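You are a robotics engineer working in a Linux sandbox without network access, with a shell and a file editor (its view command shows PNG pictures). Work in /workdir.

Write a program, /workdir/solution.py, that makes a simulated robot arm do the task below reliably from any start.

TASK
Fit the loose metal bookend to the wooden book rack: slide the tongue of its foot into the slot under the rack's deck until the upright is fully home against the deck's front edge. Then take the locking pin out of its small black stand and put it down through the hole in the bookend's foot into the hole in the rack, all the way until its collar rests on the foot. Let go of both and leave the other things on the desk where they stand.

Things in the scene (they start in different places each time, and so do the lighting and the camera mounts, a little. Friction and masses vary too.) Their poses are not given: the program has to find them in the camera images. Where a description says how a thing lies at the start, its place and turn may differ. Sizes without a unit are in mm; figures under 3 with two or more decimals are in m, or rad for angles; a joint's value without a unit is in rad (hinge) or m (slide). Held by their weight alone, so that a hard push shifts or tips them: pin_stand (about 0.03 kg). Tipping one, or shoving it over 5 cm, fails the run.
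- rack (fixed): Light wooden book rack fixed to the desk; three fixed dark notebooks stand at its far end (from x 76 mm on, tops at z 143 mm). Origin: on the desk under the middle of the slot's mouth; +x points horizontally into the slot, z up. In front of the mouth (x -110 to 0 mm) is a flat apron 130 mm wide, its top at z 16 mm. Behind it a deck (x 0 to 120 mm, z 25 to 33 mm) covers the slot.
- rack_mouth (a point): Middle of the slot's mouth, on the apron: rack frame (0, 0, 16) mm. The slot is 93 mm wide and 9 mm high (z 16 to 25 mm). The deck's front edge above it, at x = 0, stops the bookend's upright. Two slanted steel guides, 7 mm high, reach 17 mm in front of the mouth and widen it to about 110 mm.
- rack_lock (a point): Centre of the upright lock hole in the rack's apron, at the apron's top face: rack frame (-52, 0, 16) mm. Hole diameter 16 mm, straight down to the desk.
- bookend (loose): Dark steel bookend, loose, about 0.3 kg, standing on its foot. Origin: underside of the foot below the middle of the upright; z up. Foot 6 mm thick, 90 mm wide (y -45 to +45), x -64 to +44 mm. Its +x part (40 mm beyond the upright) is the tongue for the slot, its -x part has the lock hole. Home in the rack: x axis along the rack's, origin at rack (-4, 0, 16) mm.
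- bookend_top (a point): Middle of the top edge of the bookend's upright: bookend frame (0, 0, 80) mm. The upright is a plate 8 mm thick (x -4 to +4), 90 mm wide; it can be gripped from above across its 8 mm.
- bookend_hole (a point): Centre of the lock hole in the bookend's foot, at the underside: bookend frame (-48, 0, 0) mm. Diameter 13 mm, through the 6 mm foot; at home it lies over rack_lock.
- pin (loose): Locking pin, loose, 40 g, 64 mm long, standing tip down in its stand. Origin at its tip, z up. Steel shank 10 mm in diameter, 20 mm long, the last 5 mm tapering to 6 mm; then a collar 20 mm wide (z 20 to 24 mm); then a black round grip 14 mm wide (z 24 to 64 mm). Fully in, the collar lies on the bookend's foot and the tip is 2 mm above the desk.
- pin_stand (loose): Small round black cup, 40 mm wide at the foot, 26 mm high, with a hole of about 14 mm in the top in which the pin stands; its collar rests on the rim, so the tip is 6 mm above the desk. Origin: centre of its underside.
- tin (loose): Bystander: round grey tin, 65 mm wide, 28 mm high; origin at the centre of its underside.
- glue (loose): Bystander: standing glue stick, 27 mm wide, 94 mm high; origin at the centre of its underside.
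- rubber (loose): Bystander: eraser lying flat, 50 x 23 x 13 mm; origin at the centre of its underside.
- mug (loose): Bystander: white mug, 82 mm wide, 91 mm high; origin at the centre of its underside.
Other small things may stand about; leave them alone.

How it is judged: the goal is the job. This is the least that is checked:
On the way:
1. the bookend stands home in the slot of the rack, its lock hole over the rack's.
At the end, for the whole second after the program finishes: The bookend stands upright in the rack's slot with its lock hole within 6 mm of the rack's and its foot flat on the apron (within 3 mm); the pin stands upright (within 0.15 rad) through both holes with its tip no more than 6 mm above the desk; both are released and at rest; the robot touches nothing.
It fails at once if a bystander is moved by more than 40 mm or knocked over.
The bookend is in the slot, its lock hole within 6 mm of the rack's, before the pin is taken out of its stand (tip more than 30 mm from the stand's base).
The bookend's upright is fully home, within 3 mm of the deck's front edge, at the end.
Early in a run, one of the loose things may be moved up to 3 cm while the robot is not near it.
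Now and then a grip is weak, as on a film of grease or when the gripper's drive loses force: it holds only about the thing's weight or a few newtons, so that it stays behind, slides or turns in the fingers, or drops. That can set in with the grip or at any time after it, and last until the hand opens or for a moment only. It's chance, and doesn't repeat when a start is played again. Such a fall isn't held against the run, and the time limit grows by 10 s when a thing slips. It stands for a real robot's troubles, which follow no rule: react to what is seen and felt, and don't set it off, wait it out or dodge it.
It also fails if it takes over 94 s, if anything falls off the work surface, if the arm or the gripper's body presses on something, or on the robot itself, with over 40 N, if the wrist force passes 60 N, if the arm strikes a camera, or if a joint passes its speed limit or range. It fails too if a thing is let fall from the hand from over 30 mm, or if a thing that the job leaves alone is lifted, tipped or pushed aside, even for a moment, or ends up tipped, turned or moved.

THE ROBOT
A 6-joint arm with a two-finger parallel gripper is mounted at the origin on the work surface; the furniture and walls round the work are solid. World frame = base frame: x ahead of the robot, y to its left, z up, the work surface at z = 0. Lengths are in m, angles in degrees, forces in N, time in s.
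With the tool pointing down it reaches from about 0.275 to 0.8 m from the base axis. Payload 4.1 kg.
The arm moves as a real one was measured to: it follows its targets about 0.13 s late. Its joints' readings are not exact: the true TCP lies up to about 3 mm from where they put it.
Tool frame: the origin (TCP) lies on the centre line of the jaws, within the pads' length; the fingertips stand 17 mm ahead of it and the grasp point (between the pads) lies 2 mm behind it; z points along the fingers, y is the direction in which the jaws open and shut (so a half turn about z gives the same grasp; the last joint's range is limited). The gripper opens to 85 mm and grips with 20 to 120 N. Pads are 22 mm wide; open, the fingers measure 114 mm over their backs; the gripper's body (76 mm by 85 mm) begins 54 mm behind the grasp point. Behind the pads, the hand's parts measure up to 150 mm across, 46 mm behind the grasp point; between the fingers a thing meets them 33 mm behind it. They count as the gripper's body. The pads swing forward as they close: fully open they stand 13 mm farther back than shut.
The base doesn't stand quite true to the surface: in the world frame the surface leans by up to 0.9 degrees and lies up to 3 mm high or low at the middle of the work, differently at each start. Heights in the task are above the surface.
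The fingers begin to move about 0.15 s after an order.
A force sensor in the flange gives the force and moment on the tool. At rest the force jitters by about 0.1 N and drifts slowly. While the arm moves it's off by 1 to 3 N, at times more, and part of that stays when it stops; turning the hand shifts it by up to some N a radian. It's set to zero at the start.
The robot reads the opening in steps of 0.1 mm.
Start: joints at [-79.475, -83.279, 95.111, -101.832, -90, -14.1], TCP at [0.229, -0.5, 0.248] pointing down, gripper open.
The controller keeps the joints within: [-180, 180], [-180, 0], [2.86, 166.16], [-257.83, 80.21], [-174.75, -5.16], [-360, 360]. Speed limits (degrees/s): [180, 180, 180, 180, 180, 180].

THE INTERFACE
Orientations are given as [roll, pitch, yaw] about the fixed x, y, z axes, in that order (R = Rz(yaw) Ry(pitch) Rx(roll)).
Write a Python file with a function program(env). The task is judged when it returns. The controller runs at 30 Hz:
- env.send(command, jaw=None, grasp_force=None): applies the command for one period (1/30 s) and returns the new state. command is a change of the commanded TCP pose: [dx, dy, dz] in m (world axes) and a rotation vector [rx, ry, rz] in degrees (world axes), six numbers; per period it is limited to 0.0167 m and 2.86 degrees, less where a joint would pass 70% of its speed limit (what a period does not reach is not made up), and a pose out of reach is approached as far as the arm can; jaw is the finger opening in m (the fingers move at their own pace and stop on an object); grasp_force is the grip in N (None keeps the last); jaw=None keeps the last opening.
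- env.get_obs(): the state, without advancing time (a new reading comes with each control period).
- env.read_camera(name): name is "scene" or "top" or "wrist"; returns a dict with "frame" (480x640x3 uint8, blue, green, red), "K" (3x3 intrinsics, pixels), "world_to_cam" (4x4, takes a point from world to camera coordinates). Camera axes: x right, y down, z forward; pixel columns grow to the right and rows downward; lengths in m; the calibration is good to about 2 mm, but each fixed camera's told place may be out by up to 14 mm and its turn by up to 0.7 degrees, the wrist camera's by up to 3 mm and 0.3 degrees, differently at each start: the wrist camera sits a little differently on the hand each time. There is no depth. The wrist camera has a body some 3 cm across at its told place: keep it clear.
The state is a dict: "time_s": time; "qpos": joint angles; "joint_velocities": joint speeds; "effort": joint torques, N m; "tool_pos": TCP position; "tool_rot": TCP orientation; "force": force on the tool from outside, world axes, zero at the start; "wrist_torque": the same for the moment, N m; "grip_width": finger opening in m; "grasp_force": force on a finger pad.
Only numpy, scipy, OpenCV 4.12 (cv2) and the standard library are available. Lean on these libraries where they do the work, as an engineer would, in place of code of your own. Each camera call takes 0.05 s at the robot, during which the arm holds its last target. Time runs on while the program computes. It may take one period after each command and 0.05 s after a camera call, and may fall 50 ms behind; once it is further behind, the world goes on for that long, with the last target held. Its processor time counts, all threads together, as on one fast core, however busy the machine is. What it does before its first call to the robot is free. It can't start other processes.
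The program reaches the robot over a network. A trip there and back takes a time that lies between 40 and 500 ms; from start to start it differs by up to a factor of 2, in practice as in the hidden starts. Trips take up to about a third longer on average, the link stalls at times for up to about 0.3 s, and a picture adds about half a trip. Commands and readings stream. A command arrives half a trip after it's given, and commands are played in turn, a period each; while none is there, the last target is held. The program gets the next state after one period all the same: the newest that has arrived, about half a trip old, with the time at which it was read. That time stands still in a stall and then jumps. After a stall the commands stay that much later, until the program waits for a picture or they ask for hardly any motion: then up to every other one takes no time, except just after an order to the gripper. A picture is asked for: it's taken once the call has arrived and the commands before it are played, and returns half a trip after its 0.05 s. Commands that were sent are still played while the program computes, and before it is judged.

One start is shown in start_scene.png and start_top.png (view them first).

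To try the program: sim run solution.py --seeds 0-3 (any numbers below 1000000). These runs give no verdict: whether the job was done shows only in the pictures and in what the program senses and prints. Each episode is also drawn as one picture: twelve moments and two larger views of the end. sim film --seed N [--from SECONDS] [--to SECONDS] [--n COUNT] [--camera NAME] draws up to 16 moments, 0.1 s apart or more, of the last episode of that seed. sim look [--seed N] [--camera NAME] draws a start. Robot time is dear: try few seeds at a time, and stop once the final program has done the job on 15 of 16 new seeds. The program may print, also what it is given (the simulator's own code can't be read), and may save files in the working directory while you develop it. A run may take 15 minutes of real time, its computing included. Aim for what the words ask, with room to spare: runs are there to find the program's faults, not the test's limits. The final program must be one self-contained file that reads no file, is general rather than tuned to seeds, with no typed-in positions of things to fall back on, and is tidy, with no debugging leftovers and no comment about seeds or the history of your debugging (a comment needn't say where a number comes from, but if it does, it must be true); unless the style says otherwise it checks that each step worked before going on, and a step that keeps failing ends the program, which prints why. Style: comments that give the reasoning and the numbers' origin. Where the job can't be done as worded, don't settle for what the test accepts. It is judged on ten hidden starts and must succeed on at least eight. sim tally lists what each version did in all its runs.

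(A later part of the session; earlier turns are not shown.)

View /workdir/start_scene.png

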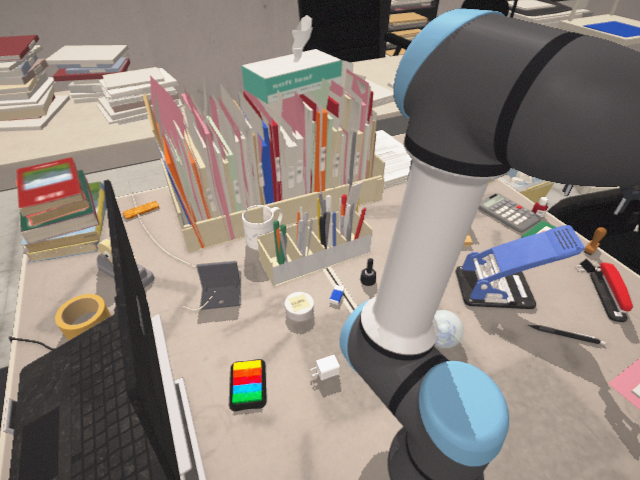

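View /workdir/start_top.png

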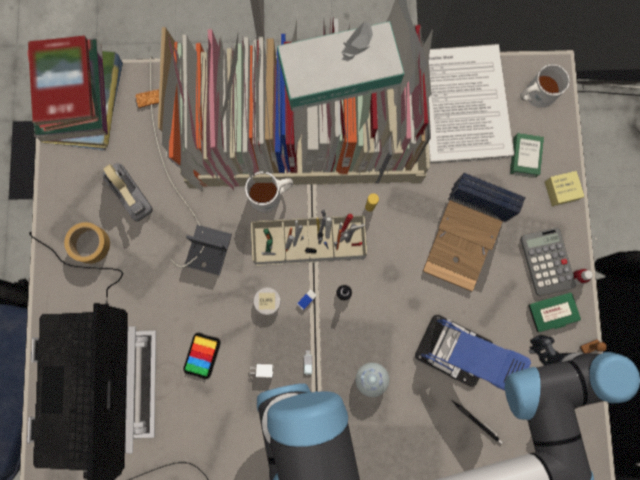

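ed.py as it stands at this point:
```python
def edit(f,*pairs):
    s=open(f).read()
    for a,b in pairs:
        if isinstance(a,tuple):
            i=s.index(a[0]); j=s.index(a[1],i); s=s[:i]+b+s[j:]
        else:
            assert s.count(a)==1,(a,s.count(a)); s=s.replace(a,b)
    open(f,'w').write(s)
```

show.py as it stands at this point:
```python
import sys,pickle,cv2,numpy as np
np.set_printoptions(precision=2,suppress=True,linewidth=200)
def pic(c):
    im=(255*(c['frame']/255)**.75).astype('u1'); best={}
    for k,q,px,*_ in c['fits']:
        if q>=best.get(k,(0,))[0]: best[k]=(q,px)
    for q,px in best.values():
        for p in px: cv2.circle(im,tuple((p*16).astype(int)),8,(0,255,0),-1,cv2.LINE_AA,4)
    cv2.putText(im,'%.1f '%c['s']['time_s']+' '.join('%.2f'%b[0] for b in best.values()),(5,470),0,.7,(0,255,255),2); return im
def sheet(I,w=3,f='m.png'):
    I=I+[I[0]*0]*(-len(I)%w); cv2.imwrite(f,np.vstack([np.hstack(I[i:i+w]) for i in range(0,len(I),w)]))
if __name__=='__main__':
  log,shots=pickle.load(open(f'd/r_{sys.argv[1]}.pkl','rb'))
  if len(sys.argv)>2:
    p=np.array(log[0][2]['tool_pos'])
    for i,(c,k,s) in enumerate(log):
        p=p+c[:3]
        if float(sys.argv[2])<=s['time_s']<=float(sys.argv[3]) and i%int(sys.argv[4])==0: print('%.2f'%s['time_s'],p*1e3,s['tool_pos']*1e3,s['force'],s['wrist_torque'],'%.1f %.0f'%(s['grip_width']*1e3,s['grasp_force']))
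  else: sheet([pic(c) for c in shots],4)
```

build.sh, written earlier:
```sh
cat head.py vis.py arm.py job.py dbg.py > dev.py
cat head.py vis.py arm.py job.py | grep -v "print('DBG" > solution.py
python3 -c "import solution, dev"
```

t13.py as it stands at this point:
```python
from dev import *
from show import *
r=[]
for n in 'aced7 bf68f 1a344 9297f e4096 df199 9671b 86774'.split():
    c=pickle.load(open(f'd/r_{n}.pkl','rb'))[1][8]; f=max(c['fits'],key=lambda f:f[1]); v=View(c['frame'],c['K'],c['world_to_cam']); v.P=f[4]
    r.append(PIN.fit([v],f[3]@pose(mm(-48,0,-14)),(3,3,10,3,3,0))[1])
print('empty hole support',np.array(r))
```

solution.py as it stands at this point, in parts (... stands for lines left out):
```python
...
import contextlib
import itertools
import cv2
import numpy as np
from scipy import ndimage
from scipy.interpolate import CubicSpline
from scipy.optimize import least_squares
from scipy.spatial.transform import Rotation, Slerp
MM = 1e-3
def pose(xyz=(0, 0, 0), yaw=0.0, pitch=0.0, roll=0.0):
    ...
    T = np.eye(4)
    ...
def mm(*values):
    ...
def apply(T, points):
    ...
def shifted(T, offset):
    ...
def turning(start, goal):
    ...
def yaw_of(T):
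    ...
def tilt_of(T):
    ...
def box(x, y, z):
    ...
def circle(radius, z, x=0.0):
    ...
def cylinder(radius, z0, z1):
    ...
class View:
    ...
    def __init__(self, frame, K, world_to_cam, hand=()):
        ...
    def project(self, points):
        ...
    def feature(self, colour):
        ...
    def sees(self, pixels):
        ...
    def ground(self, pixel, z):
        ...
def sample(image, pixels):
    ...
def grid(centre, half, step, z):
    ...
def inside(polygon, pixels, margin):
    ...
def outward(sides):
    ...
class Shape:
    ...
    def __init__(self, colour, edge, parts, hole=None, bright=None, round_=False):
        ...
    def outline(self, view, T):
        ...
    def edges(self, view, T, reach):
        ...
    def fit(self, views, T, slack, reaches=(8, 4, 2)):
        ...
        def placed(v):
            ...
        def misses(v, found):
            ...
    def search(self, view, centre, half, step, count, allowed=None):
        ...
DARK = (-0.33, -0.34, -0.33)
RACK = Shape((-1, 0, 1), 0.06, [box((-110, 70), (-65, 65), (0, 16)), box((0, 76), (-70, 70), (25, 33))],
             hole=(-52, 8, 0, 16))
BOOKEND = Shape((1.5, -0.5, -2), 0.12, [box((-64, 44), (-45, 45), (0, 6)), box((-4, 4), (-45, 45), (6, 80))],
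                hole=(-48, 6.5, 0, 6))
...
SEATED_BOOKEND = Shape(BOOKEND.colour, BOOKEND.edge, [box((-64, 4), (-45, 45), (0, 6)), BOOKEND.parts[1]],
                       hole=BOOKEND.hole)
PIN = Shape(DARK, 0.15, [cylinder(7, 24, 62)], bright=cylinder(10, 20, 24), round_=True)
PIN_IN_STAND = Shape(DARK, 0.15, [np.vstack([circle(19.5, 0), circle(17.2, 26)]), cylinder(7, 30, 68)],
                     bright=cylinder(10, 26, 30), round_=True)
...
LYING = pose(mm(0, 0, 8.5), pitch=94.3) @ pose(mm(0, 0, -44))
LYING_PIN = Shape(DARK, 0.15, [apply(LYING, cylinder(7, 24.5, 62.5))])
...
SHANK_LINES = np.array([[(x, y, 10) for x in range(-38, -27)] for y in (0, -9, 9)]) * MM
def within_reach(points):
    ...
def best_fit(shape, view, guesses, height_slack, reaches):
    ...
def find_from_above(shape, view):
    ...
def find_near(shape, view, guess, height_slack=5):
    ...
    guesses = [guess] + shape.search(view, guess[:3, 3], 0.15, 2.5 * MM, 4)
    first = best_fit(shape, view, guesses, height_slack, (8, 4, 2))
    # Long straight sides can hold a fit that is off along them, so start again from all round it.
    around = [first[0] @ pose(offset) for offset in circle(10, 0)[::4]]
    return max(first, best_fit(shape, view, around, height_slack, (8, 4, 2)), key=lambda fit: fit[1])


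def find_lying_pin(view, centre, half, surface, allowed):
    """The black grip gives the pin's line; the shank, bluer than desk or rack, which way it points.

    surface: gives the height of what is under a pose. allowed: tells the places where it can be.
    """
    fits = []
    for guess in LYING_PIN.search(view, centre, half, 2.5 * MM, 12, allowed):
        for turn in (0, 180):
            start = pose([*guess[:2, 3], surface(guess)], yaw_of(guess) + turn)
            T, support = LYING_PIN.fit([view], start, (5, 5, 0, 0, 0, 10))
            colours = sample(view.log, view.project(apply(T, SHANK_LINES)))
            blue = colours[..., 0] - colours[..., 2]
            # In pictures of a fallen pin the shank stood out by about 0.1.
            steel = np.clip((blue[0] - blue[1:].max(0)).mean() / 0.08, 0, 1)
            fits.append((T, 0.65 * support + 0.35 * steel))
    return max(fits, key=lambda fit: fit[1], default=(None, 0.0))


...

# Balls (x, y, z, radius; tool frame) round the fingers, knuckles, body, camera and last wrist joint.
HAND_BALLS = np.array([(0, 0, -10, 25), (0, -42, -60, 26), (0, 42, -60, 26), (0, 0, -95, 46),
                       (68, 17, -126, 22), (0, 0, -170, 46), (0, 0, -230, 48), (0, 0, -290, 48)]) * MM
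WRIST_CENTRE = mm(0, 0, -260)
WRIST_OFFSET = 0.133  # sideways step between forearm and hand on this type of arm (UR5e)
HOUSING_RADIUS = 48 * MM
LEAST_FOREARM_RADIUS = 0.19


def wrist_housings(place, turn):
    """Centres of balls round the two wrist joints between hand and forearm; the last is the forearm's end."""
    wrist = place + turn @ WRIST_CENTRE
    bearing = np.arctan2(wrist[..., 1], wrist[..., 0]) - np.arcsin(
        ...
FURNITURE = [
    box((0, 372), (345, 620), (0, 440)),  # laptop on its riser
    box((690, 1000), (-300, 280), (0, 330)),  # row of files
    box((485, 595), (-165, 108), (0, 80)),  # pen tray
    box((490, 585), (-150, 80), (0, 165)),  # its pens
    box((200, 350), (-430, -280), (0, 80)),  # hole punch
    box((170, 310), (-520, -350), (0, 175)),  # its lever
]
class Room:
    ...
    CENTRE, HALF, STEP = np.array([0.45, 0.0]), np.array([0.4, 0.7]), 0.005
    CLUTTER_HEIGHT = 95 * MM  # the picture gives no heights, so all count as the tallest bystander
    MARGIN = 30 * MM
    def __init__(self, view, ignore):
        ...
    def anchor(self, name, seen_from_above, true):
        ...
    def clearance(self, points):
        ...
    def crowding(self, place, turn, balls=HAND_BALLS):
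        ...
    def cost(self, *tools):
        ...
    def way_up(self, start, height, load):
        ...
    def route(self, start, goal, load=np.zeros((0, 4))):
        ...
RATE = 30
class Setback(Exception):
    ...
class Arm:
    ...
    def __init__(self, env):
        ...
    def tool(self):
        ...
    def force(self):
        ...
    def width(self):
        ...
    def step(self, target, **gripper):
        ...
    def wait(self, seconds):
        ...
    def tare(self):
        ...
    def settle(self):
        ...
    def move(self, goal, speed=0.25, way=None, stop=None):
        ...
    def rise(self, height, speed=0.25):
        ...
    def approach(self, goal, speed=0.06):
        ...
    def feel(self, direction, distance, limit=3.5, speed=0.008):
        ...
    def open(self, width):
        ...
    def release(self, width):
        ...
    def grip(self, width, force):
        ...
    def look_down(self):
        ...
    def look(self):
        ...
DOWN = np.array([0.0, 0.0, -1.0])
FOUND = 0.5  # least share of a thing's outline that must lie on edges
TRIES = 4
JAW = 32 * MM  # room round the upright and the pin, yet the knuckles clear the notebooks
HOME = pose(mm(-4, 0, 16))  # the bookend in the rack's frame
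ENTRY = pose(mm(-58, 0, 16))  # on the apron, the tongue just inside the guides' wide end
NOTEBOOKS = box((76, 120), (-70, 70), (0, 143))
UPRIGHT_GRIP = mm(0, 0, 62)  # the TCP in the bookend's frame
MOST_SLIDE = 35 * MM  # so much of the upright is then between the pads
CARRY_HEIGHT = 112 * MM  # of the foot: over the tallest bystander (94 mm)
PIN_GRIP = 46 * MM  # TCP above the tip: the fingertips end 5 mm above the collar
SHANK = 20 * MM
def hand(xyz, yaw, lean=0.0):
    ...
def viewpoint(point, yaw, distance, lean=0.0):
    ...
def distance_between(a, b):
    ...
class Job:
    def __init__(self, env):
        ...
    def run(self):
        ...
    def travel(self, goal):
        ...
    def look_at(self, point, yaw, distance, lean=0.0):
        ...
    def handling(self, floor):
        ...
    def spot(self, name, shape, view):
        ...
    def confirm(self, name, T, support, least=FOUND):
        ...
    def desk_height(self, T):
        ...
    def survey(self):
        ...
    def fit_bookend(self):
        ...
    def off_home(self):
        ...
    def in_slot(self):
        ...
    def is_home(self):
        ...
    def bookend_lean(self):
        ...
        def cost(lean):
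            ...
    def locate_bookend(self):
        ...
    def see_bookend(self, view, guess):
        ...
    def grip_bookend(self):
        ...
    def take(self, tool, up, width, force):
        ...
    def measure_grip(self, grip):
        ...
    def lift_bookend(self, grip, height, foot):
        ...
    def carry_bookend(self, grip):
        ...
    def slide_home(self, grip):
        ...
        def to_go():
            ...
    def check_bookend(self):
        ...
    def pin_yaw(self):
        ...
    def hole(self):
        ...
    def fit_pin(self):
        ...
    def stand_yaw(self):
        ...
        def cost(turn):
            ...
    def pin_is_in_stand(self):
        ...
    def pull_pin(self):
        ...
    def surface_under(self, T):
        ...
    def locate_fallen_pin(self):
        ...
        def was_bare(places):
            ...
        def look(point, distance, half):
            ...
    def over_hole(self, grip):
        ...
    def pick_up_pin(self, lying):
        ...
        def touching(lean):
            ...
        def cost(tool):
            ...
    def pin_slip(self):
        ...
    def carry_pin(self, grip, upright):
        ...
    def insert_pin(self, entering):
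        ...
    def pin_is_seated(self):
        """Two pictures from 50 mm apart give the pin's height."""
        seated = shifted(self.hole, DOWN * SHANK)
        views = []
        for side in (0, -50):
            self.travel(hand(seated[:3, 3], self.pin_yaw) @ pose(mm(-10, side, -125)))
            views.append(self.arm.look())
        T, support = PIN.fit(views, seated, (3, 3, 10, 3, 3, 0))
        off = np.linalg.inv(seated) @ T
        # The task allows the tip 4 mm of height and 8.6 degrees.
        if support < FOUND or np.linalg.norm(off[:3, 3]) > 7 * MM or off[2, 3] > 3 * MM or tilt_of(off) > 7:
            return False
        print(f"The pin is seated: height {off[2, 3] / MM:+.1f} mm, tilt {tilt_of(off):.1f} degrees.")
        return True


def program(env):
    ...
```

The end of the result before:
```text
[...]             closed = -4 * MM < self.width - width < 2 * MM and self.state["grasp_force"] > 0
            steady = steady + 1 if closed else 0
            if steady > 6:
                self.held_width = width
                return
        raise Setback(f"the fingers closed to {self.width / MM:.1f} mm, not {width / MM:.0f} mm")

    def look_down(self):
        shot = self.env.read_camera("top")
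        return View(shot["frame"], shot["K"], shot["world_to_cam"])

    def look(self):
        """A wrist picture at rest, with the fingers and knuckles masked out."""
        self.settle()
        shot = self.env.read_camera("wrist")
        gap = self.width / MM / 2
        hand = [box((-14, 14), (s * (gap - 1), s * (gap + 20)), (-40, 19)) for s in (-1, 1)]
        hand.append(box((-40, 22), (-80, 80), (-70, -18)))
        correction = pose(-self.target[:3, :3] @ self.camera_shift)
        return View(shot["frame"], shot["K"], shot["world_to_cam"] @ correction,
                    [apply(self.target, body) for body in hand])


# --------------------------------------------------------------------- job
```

```bash
cd /workdir; python3 - <<'E'
from ed import edit
edit('vis.py',("def find_lying_pin",'''def collar_contrast(view, T):
    """How much lighter (log) the collar of a pin at T is than its grip; the camera is towards its +x."""
    collar = circle(8.5, 24)[[-4, -2, 0, 2, 4]]
    grip = np.linspace(mm(7, 0, 32), mm(7, 0, 52), 5)
    dark = np.median(sample(view.feature(DARK), view.project(apply(T, np.array([collar, grip])))), 1)
    return dark[1] - dark[0]


def find_lying_pin'''),
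("LEAST_FOREARM_RADIUS = 0.19","LEAST_FOREARM_RADIUS = 0.19  # where the forearm ends when the TCP is at its least reach"))
edit('job.py',("TRIES = 4","TRIES = 5"),
('''        # The task allows the tip 4 mm of height and 8.6 degrees.
        if support < FOUND or np''','''        # An empty hole has round edges too, but no bright collar round a black grip.
        if support < FOUND or np.mean([collar_contrast(view, T) for view in views]) < 0.6:
            return False
        # The task allows the tip 4 mm of height and 8.6 degrees.
        if np'''))
E
sh build.sh; cat > t13.py <<'E'
from dev import *
from show import *
for n in 'aced7 bf68f 1a344 9297f e4096 df199 9671b 86774 08ec1 4556f ca8ab a371a 43cfe 9de24'.split():
    sh=pickle.load(open(f'd/r_{n}.pkl','rb'))[1]; T=sh[-1]['fits'][0][3]; r=[]
    for c in (sh[-1],[c for c in sh[6:] if len(c['fits'])==3][0]):
        v=View(c['frame'],c['K'],c['world_to_cam']); v.P=c['fits'][0][4]; r.append(collar_contrast(v,T if abs(yaw_of(T))>90 else T@pose(yaw=180)))
    print(n,np.array(r))
E
python3 t13.py && sim run solution.py --seeds 2000-2007 | grep -v printed
```

```text
aced7 [ 1.07 -0.32]
bf68f [ 2.18 -0.35]
1a344 [ 2.06 -0.6 ]
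9297f [ 1.2  -0.14]
e4096 [ 0.97 -0.35]
df199 [ 1.02 -0.23]
9671b [ 1.41 -0.47]
86774 [ 1.8  -0.01]
08ec1 [1.57 0.1 ]
4556f [1.38 0.03]
ca8ab [1.46 0.06]
a371a [ 1.59 -0.29]
43cfe [ 1.15 -0.15]
9de24 [ 1.16 -0.5 ]
seed 2000: ran (49.19 s, 2.43 s of it while the program computed)
  peaks (forces smoothed over 0.04 s; joint_speed as a share of its limit): {'wrist_N': 22.44, 'joint_speed': 0.44}
    The bookend is home, 0.3 mm from the deck's edge.
    The pin is seated: height -0.5 mm, tilt 1.0 degrees.
    Done: the bookend is home and the pin is in.
seed 2001: ran (48.2 s, 2.31 s of it while the program computed)
  peaks (forces smoothed over 0.04 s; joint_speed as a share of its limit): {'wrist_N': 18.54, 'joint_speed': 0.44}
    The bookend is home, 0.5 mm from the deck's edge.
    The pin is seated: height -1.3 mm, tilt 1.0 degrees.
    Done: the bookend is home and the pin is in.
seed 2002: ran (51.03 s, 2.3 s of it while the program computed)
  peaks (forces smoothed over 0.04 s; joint_speed as a share of its limit): {'wrist_N': 21.26, 'joint_speed': 0.42}
    The bookend is home, 0.4 mm from the deck's edge.
    The pin is seated: height -0.4 mm, tilt 1.4 degrees.
    Done: the bookend is home and the pin is in.
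seed 2003: ran (49.13 s, 2.29 s of it while the program computed)
  peaks (forces smoothed over 0.04 s; joint_speed as a share of its limit): {'wrist_N': 25.88, 'joint_speed': 0.44}
    The bookend is home, 0.5 mm from the deck's edge.
    The pin is seated: height -1.2 mm, tilt 1.6 degrees.
    Done: the bookend is home and the pin is in.
seed 2004: ran (49.98 s, 2.18 s of it while the program computed)
  peaks (forces smoothed over 0.04 s; joint_speed as a share of its limit): {'wrist_N': 17.38, 'joint_speed': 0.43}
    The bookend is home, 0.4 mm from the deck's edge.
    The pin is seated: height -0.8 mm, tilt 1.1 degrees.
    Done: the bookend is home and the pin is in.
seed 2005: ran (49.48 s, 2.31 s of it while the program computed)
  peaks (forces smoothed over 0.04 s; joint_speed as a share of its limit): {'wrist_N': 18.22, 'joint_speed': 0.43}
    The bookend is home, 0.3 mm from the deck's edge.
    The pin is seated: height -2.1 mm, tilt 2.2 degrees.
    Done: the bookend is home and the pin is in.
seed 2006: ran (50.32 s, 2.31 s of it while the program computed)
  peaks (forces smoothed over 0.04 s; joint_speed as a share of its limit): {'wrist_N': 20.33, 'joint_speed': 0.47}
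    The bookend is home, 0.5 mm from the deck's edge.
    The pin is seated: height -2.0 mm, tilt 1.8 degrees.
    Done: the bookend is home and the pin is in.
seed 2007: ran (51.16 s, 2.35 s of it while the program computed)
  peaks (forces smoothed over 0.04 s; joint_speed as a share of its limit): {'wrist_N': 20.98, 'joint_speed': 0.43}
    The bookend is home, 0.3 mm from the deck's edge.
    The pin is seated: height -1.2 mm, tilt 1.9 degrees.
    Done: the bookend is home and the pin is in.
seed 2000 drawn, picture: /workdir/pics/film_52_2000.png
seed 2001 drawn, picture: /workdir/pics/film_52_2001.png
seed 2002 drawn, picture: /workdir/pics/film_52_2002.png
seed 2003 drawn, picture: /workdir/pics/film_52_2003.png
seed 2004 drawn, picture: /workdir/pics/film_52_2004.png
seed 2005 drawn, picture: /workdir/pics/film_52_2005.png
seed 2006 drawn, picture: /workdir/pics/film_52_2006.png
seed 2007 drawn, picture: /workdir/pics/film_52_2007.png
8 run
```

```bash
cd /workdir; sim run solution.py --seeds 2008-2015 | grep -vE "printed|drawn"; python3 - <<'E'
import glob,subprocess
from show import *
F=[cv2.imread(glob.glob(f'pics/film_*_{s}.png')[0]) for s in range(2000,2016)]
sheet([f[675:1035,60:540] for f in F],4)
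o=[]
for s,f in zip(range(2000,2016),F):
    p=subprocess.run(f'sim look --seed {s} --camera top',shell=True,capture_output=True,text=True).stdout.split()[-1]
    o.append(np.vstack([cv2.resize(cv2.imread(p),(600,450))[120:350,60:560],f[675:,600:][120:350,60:560]]))
sheet(o,4,'m2.png')
E
sim tally | tail -25
```

View /workdir/m.png

View /workdir/m2.png

```text
seed 2008: ran (50.81 s, 2.32 s of it while the program computed)
  peaks (forces smoothed over 0.04 s; joint_speed as a share of its limit): {'wrist_N': 17.07, 'joint_speed': 0.44}
    The bookend is home, 0.1 mm from the deck's edge.
    The pin is seated: height -0.7 mm, tilt 0.7 degrees.
    Done: the bookend is home and the pin is in.
seed 2009: ran (51.13 s, 2.28 s of it while the program computed)
  peaks (forces smoothed over 0.04 s; joint_speed as a share of its limit): {'wrist_N': 19.98, 'joint_speed': 0.42}
    The bookend is home, 0.6 mm from the deck's edge.
    The pin is seated: height -0.0 mm, tilt 1.2 degrees.
    Done: the bookend is home and the pin is in.
seed 2010: ran (48.67 s, 2.33 s of it while the program computed)
  peaks (forces smoothed over 0.04 s; joint_speed as a share of its limit): {'wrist_N': 17.11, 'joint_speed': 0.46}
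    The bookend is home, 0.1 mm from the deck's edge.
    The pin is seated: height -0.7 mm, tilt 1.7 degrees.
    Done: the bookend is home and the pin is in.
seed 2011: ran (48.66 s, 2.32 s of it while the program computed)
  peaks (forces smoothed over 0.04 s; joint_speed as a share of its limit): {'wrist_N': 20.08, 'joint_speed': 0.44}
    The bookend is home, 0.2 mm from the deck's edge.
    The pin is seated: height -0.5 mm, tilt 1.2 degrees.
    Done: the bookend is home and the pin is in.
seed 2012: ran (51.46 s, 2.33 s of it while the program computed)
  peaks (forces smoothed over 0.04 s; joint_speed as a share of its limit): {'wrist_N': 18.38, 'joint_speed': 0.46}
    The bookend is home, 0.4 mm from the deck's edge.
    The pin is seated: height -1.3 mm, tilt 1.4 degrees.
    Done: the bookend is home and the pin is in.
seed 2013: ran (49.82 s, 2.29 s of it while the program computed)
  peaks (forces smoothed over 0.04 s; joint_speed as a share of its limit): {'wrist_N': 16.09, 'joint_speed': 0.45}
    The bookend is home, 0.0 mm from the deck's edge.
    The pin is seated: height -0.5 mm, tilt 1.1 degrees.
    Done: the bookend is home and the pin is in.
seed 2014: ran (51.14 s, 2.3 s of it while the program computed)
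  peaks (forces smoothed over 0.04 s; joint_speed as a share of its limit): {'wrist_N': 19.65, 'joint_speed': 0.44}
    The bookend is home, 0.3 mm from the deck's edge.
    The pin is seated: height -0.8 mm, tilt 1.6 degrees.
    Done: the bookend is home and the pin is in.
seed 2015: ran (50.55 s, 2.27 s of it while the program computed)
  peaks (forces smoothed over 0.04 s; joint_speed as a share of its limit): {'wrist_N': 20.0, 'joint_speed': 0.44}
    The bookend is home, 0.1 mm from the deck's edge.
    The pin is seated: height -1.0 mm, tilt 1.1 degrees.
    Done: the bookend is home and the pin is in.
8 run
versions 1-3: 3 runs
version 4, dev.py: 4 runs, on seeds 7,14,20,31; peak wrist force 23 N, highest fall 0 mm, largest shift of a thing to be left alone 0 mm
version 5, dev.py: 8 runs, on seeds 2,5,12,16,25,28,31,35; peak wrist force 0 N, highest fall 0 mm, largest shift of a thing to be left alone 0 mm
version 6, dev.py: 8 runs, on seeds 2,5,12,16,25,28,31,35; peak wrist force 42 N, highest fall 0 mm, largest shift of a thing to be left alone 0 mm
version 7, p2.py: 1 runs, on seeds 2; peak wrist force 1 N, highest fall 0 mm, largest shift of a thing to be left alone 0 mm
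version 8, dev.py: 2 runs, on seeds 2,31; peak wrist force 22 N, highest fall 0 mm, largest shift of a thing to be left alone 0 mm
version 9, devdrop.py: 2 runs, on seeds 0,19; peak wrist force 26 N, highest fall 8 mm, largest shift of a thing to be left alone 0 mm
version 10, devdrop.py: 3 runs, on seeds 0,19,21; peak wrist force 29 N, highest fall 12 mm, largest shift of a thing to be left alone 2 mm
version 11, devb0.py: 1 runs, on seeds 8; peak wrist force 21 N, highest fall 0 mm, largest shift of a thing to be left alone 0 mm
version 12, devb1.py: 1 runs, on seeds 13; peak wrist force 21 N, highest fall 1 mm, largest shift of a thing to be left alone 0 mm
version 13, dev.py: 8 runs, on seeds 100-107; peak wrist force 36 N, highest fall 0 mm, largest shift of a thing to be left alone 0 mm
version 14, dev.py: 3 runs, on seeds 100,105,107; peak wrist force 34 N, highest fall 0 mm, largest shift of a thing to be left alone 0 mm
version 15, solution.py as it stands: 16 runs, on seeds 2000-2015; peak wrist force 26 N, highest fall 0 mm, largest shift of a thing to be left alone 0 mm
```

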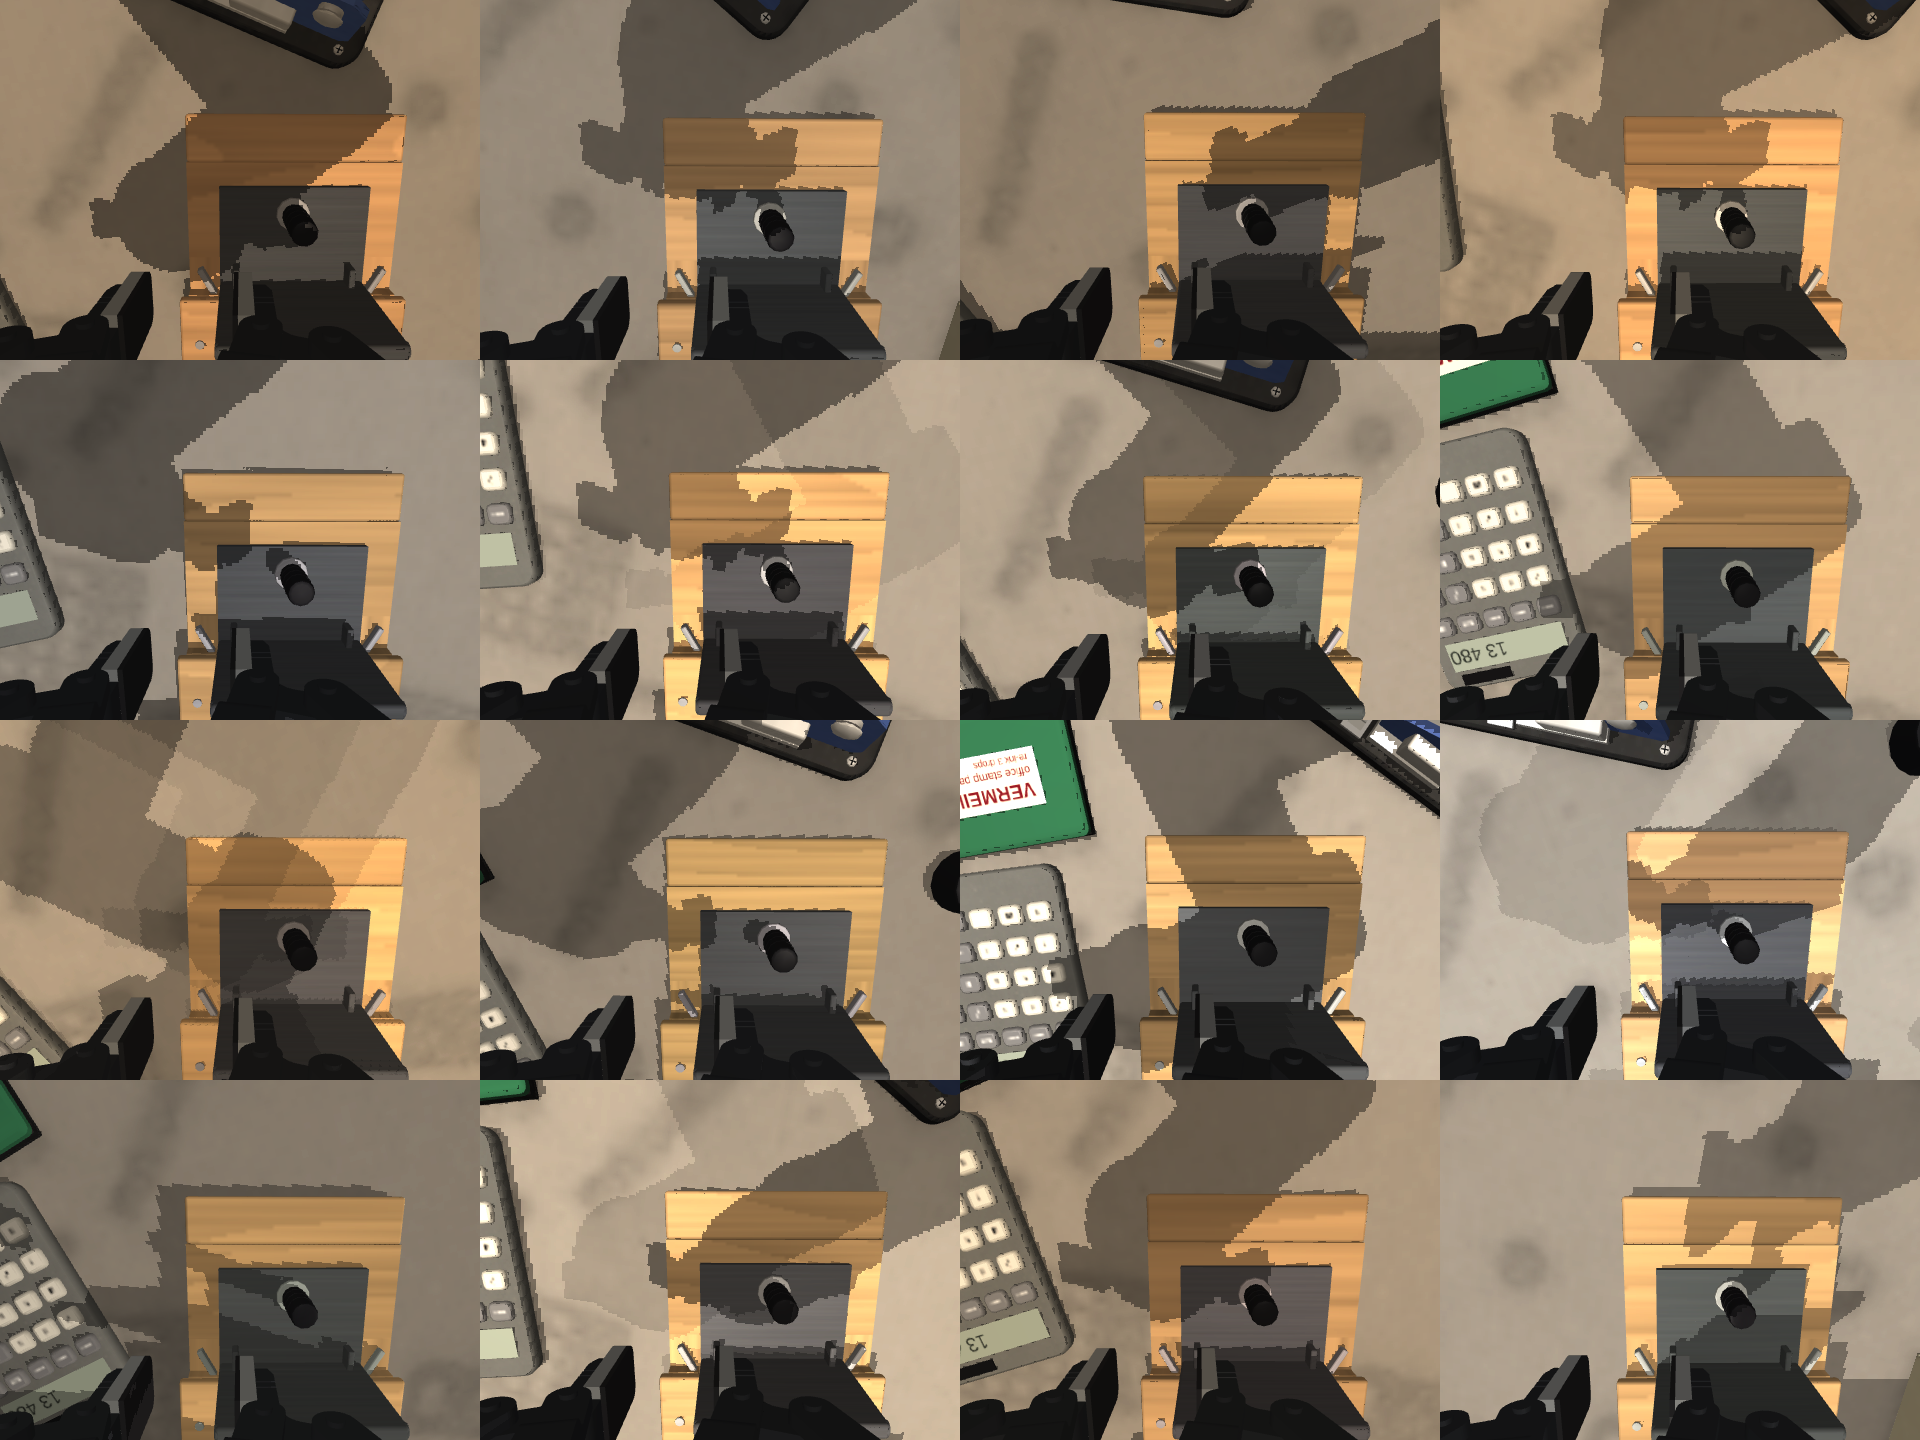

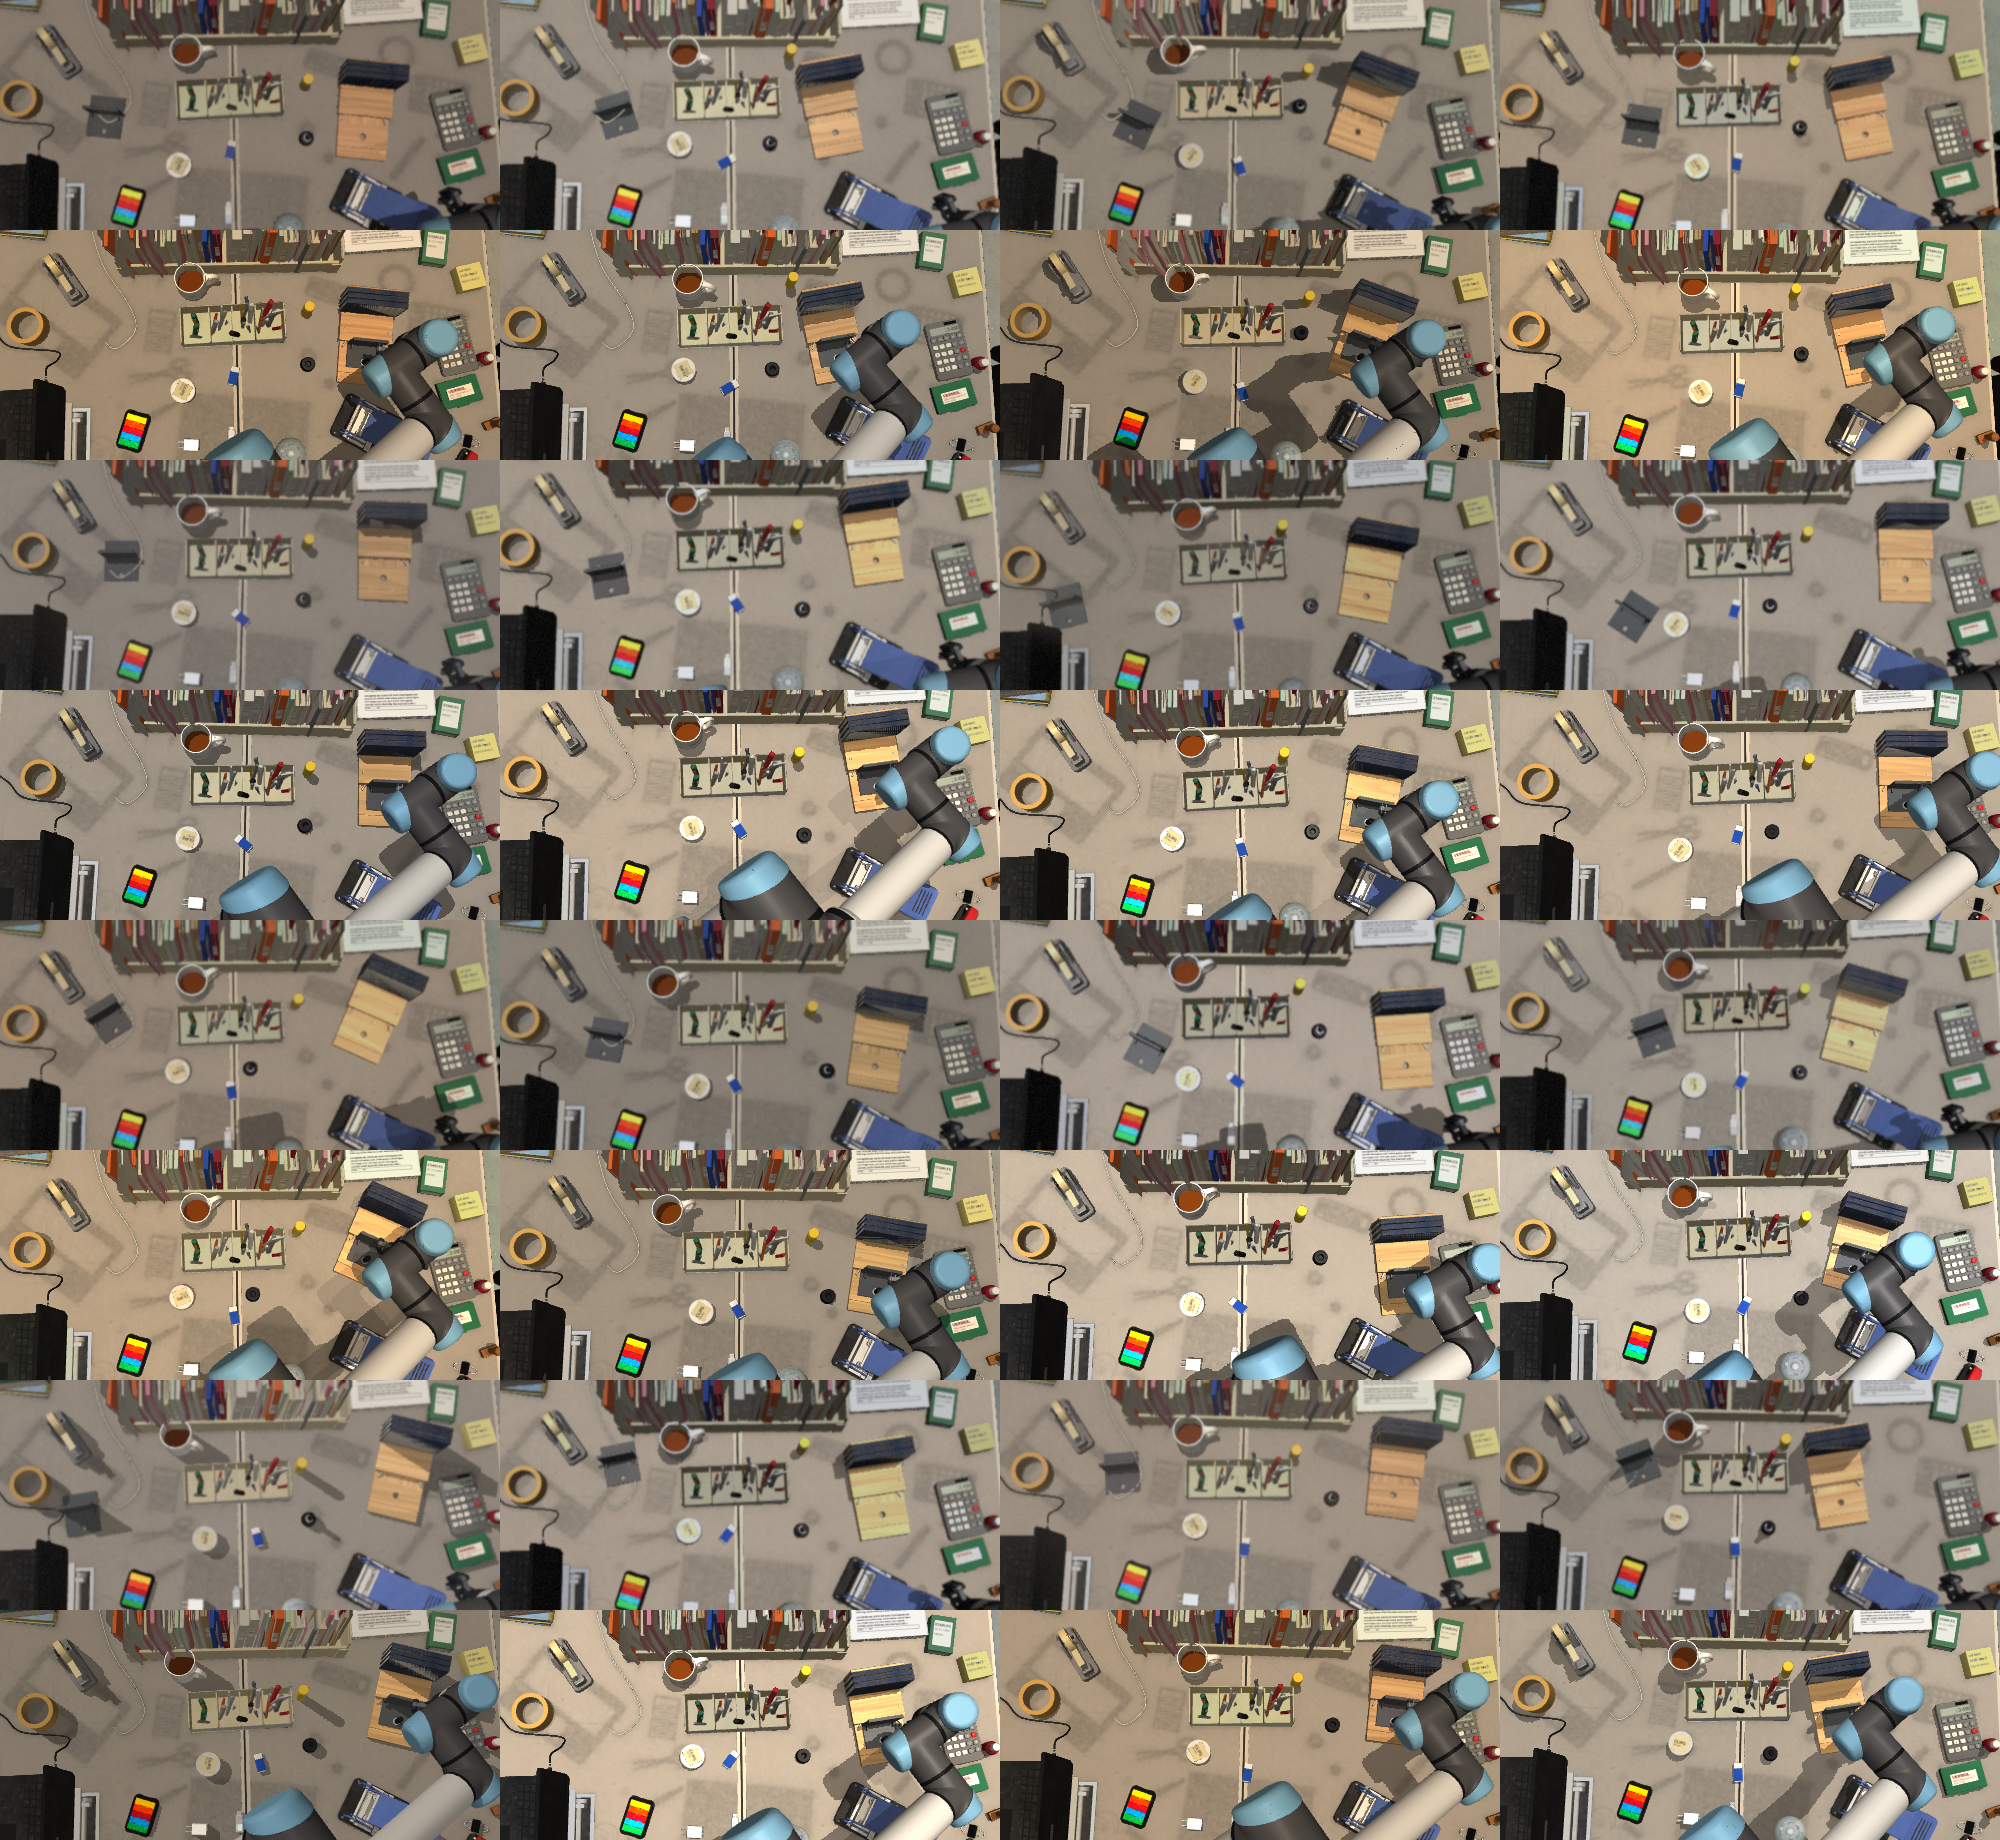

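```bash
cd /workdir; python3 - <<'E'
from solution import *
class Env:
    def __init__(s): s.T=hand((.45,-.2,.2),-90); s.w=.032; s.thing=.008; s.f=np.zeros(3)
    def get_obs(s): return dict(time_s=0,tool_pos=s.T[:3,3].copy(),tool_rot=Rotation.from_matrix(s.T[:3,:3]).as_euler('xyz',degrees=True),force=s.f,grip_width=s.w,grasp_force=40.)
    def send(s,c,jaw=None,grasp_force=None):
        assert np.linalg.norm(c[:3])<.0167 and np.linalg.norm(c[3:])<2.86
        s.T[:3,3]+=c[:3]; s.T[:3,:3]=Rotation.from_rotvec(c[3:],degrees=True).as_matrix()@s.T[:3,:3]
        if jaw is not None: s.w=max(jaw,s.thing)
        return s.get_obs()
e=Env(); j=Job(e); j.rack=pose((.55,-.4,0)); j.desk={'rack':(-.4,0)}; j.bookend=pose((.45,.2,0)); j.stand=pose((.4,-.1,0))
j.room=Room.__new__(Room); j.room.distance=np.ones((160,280)); j.room.anchors={}; j.room.boxes={}
def attempt(floor,f):
    try:
        with j.handling(floor): f()
        print('ok')
    except Setback as w: print('setback:',w,'| jaw',e.w)
j.measure_grip=lambda g: shifted(g,mm(0,0,10))
attempt(.062,lambda: j.carry_bookend(j.grip_bookend()))
g=hand(UPRIGHT_GRIP,-90); j.arm.move(j.rack@ENTRY@g); j.arm.grip(.008,80); e.f=np.array([-12.,0,0])
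attempt(.062,lambda: j.slide_home(g)); e.f=np.zeros(3); e.thing=.014; j.bookend=j.rack@HOME
attempt(.046,lambda: j.insert_pin(j.carry_pin(j.pick_up_pin(pose((.45,-.24,0),-30)),False)))
E
sim tally | tail -1
```

```text
setback: the bookend slid in the fingers as it was lifted | jaw 0.032
setback: the bookend stuck 54 mm short of home | jaw 0.032
ok
version 15, solution.py as it stands: 16 runs, on seeds 2000-2015; peak wrist force 26 N, highest fall 0 mm, largest shift of a thing to be left alone 0 mm
```

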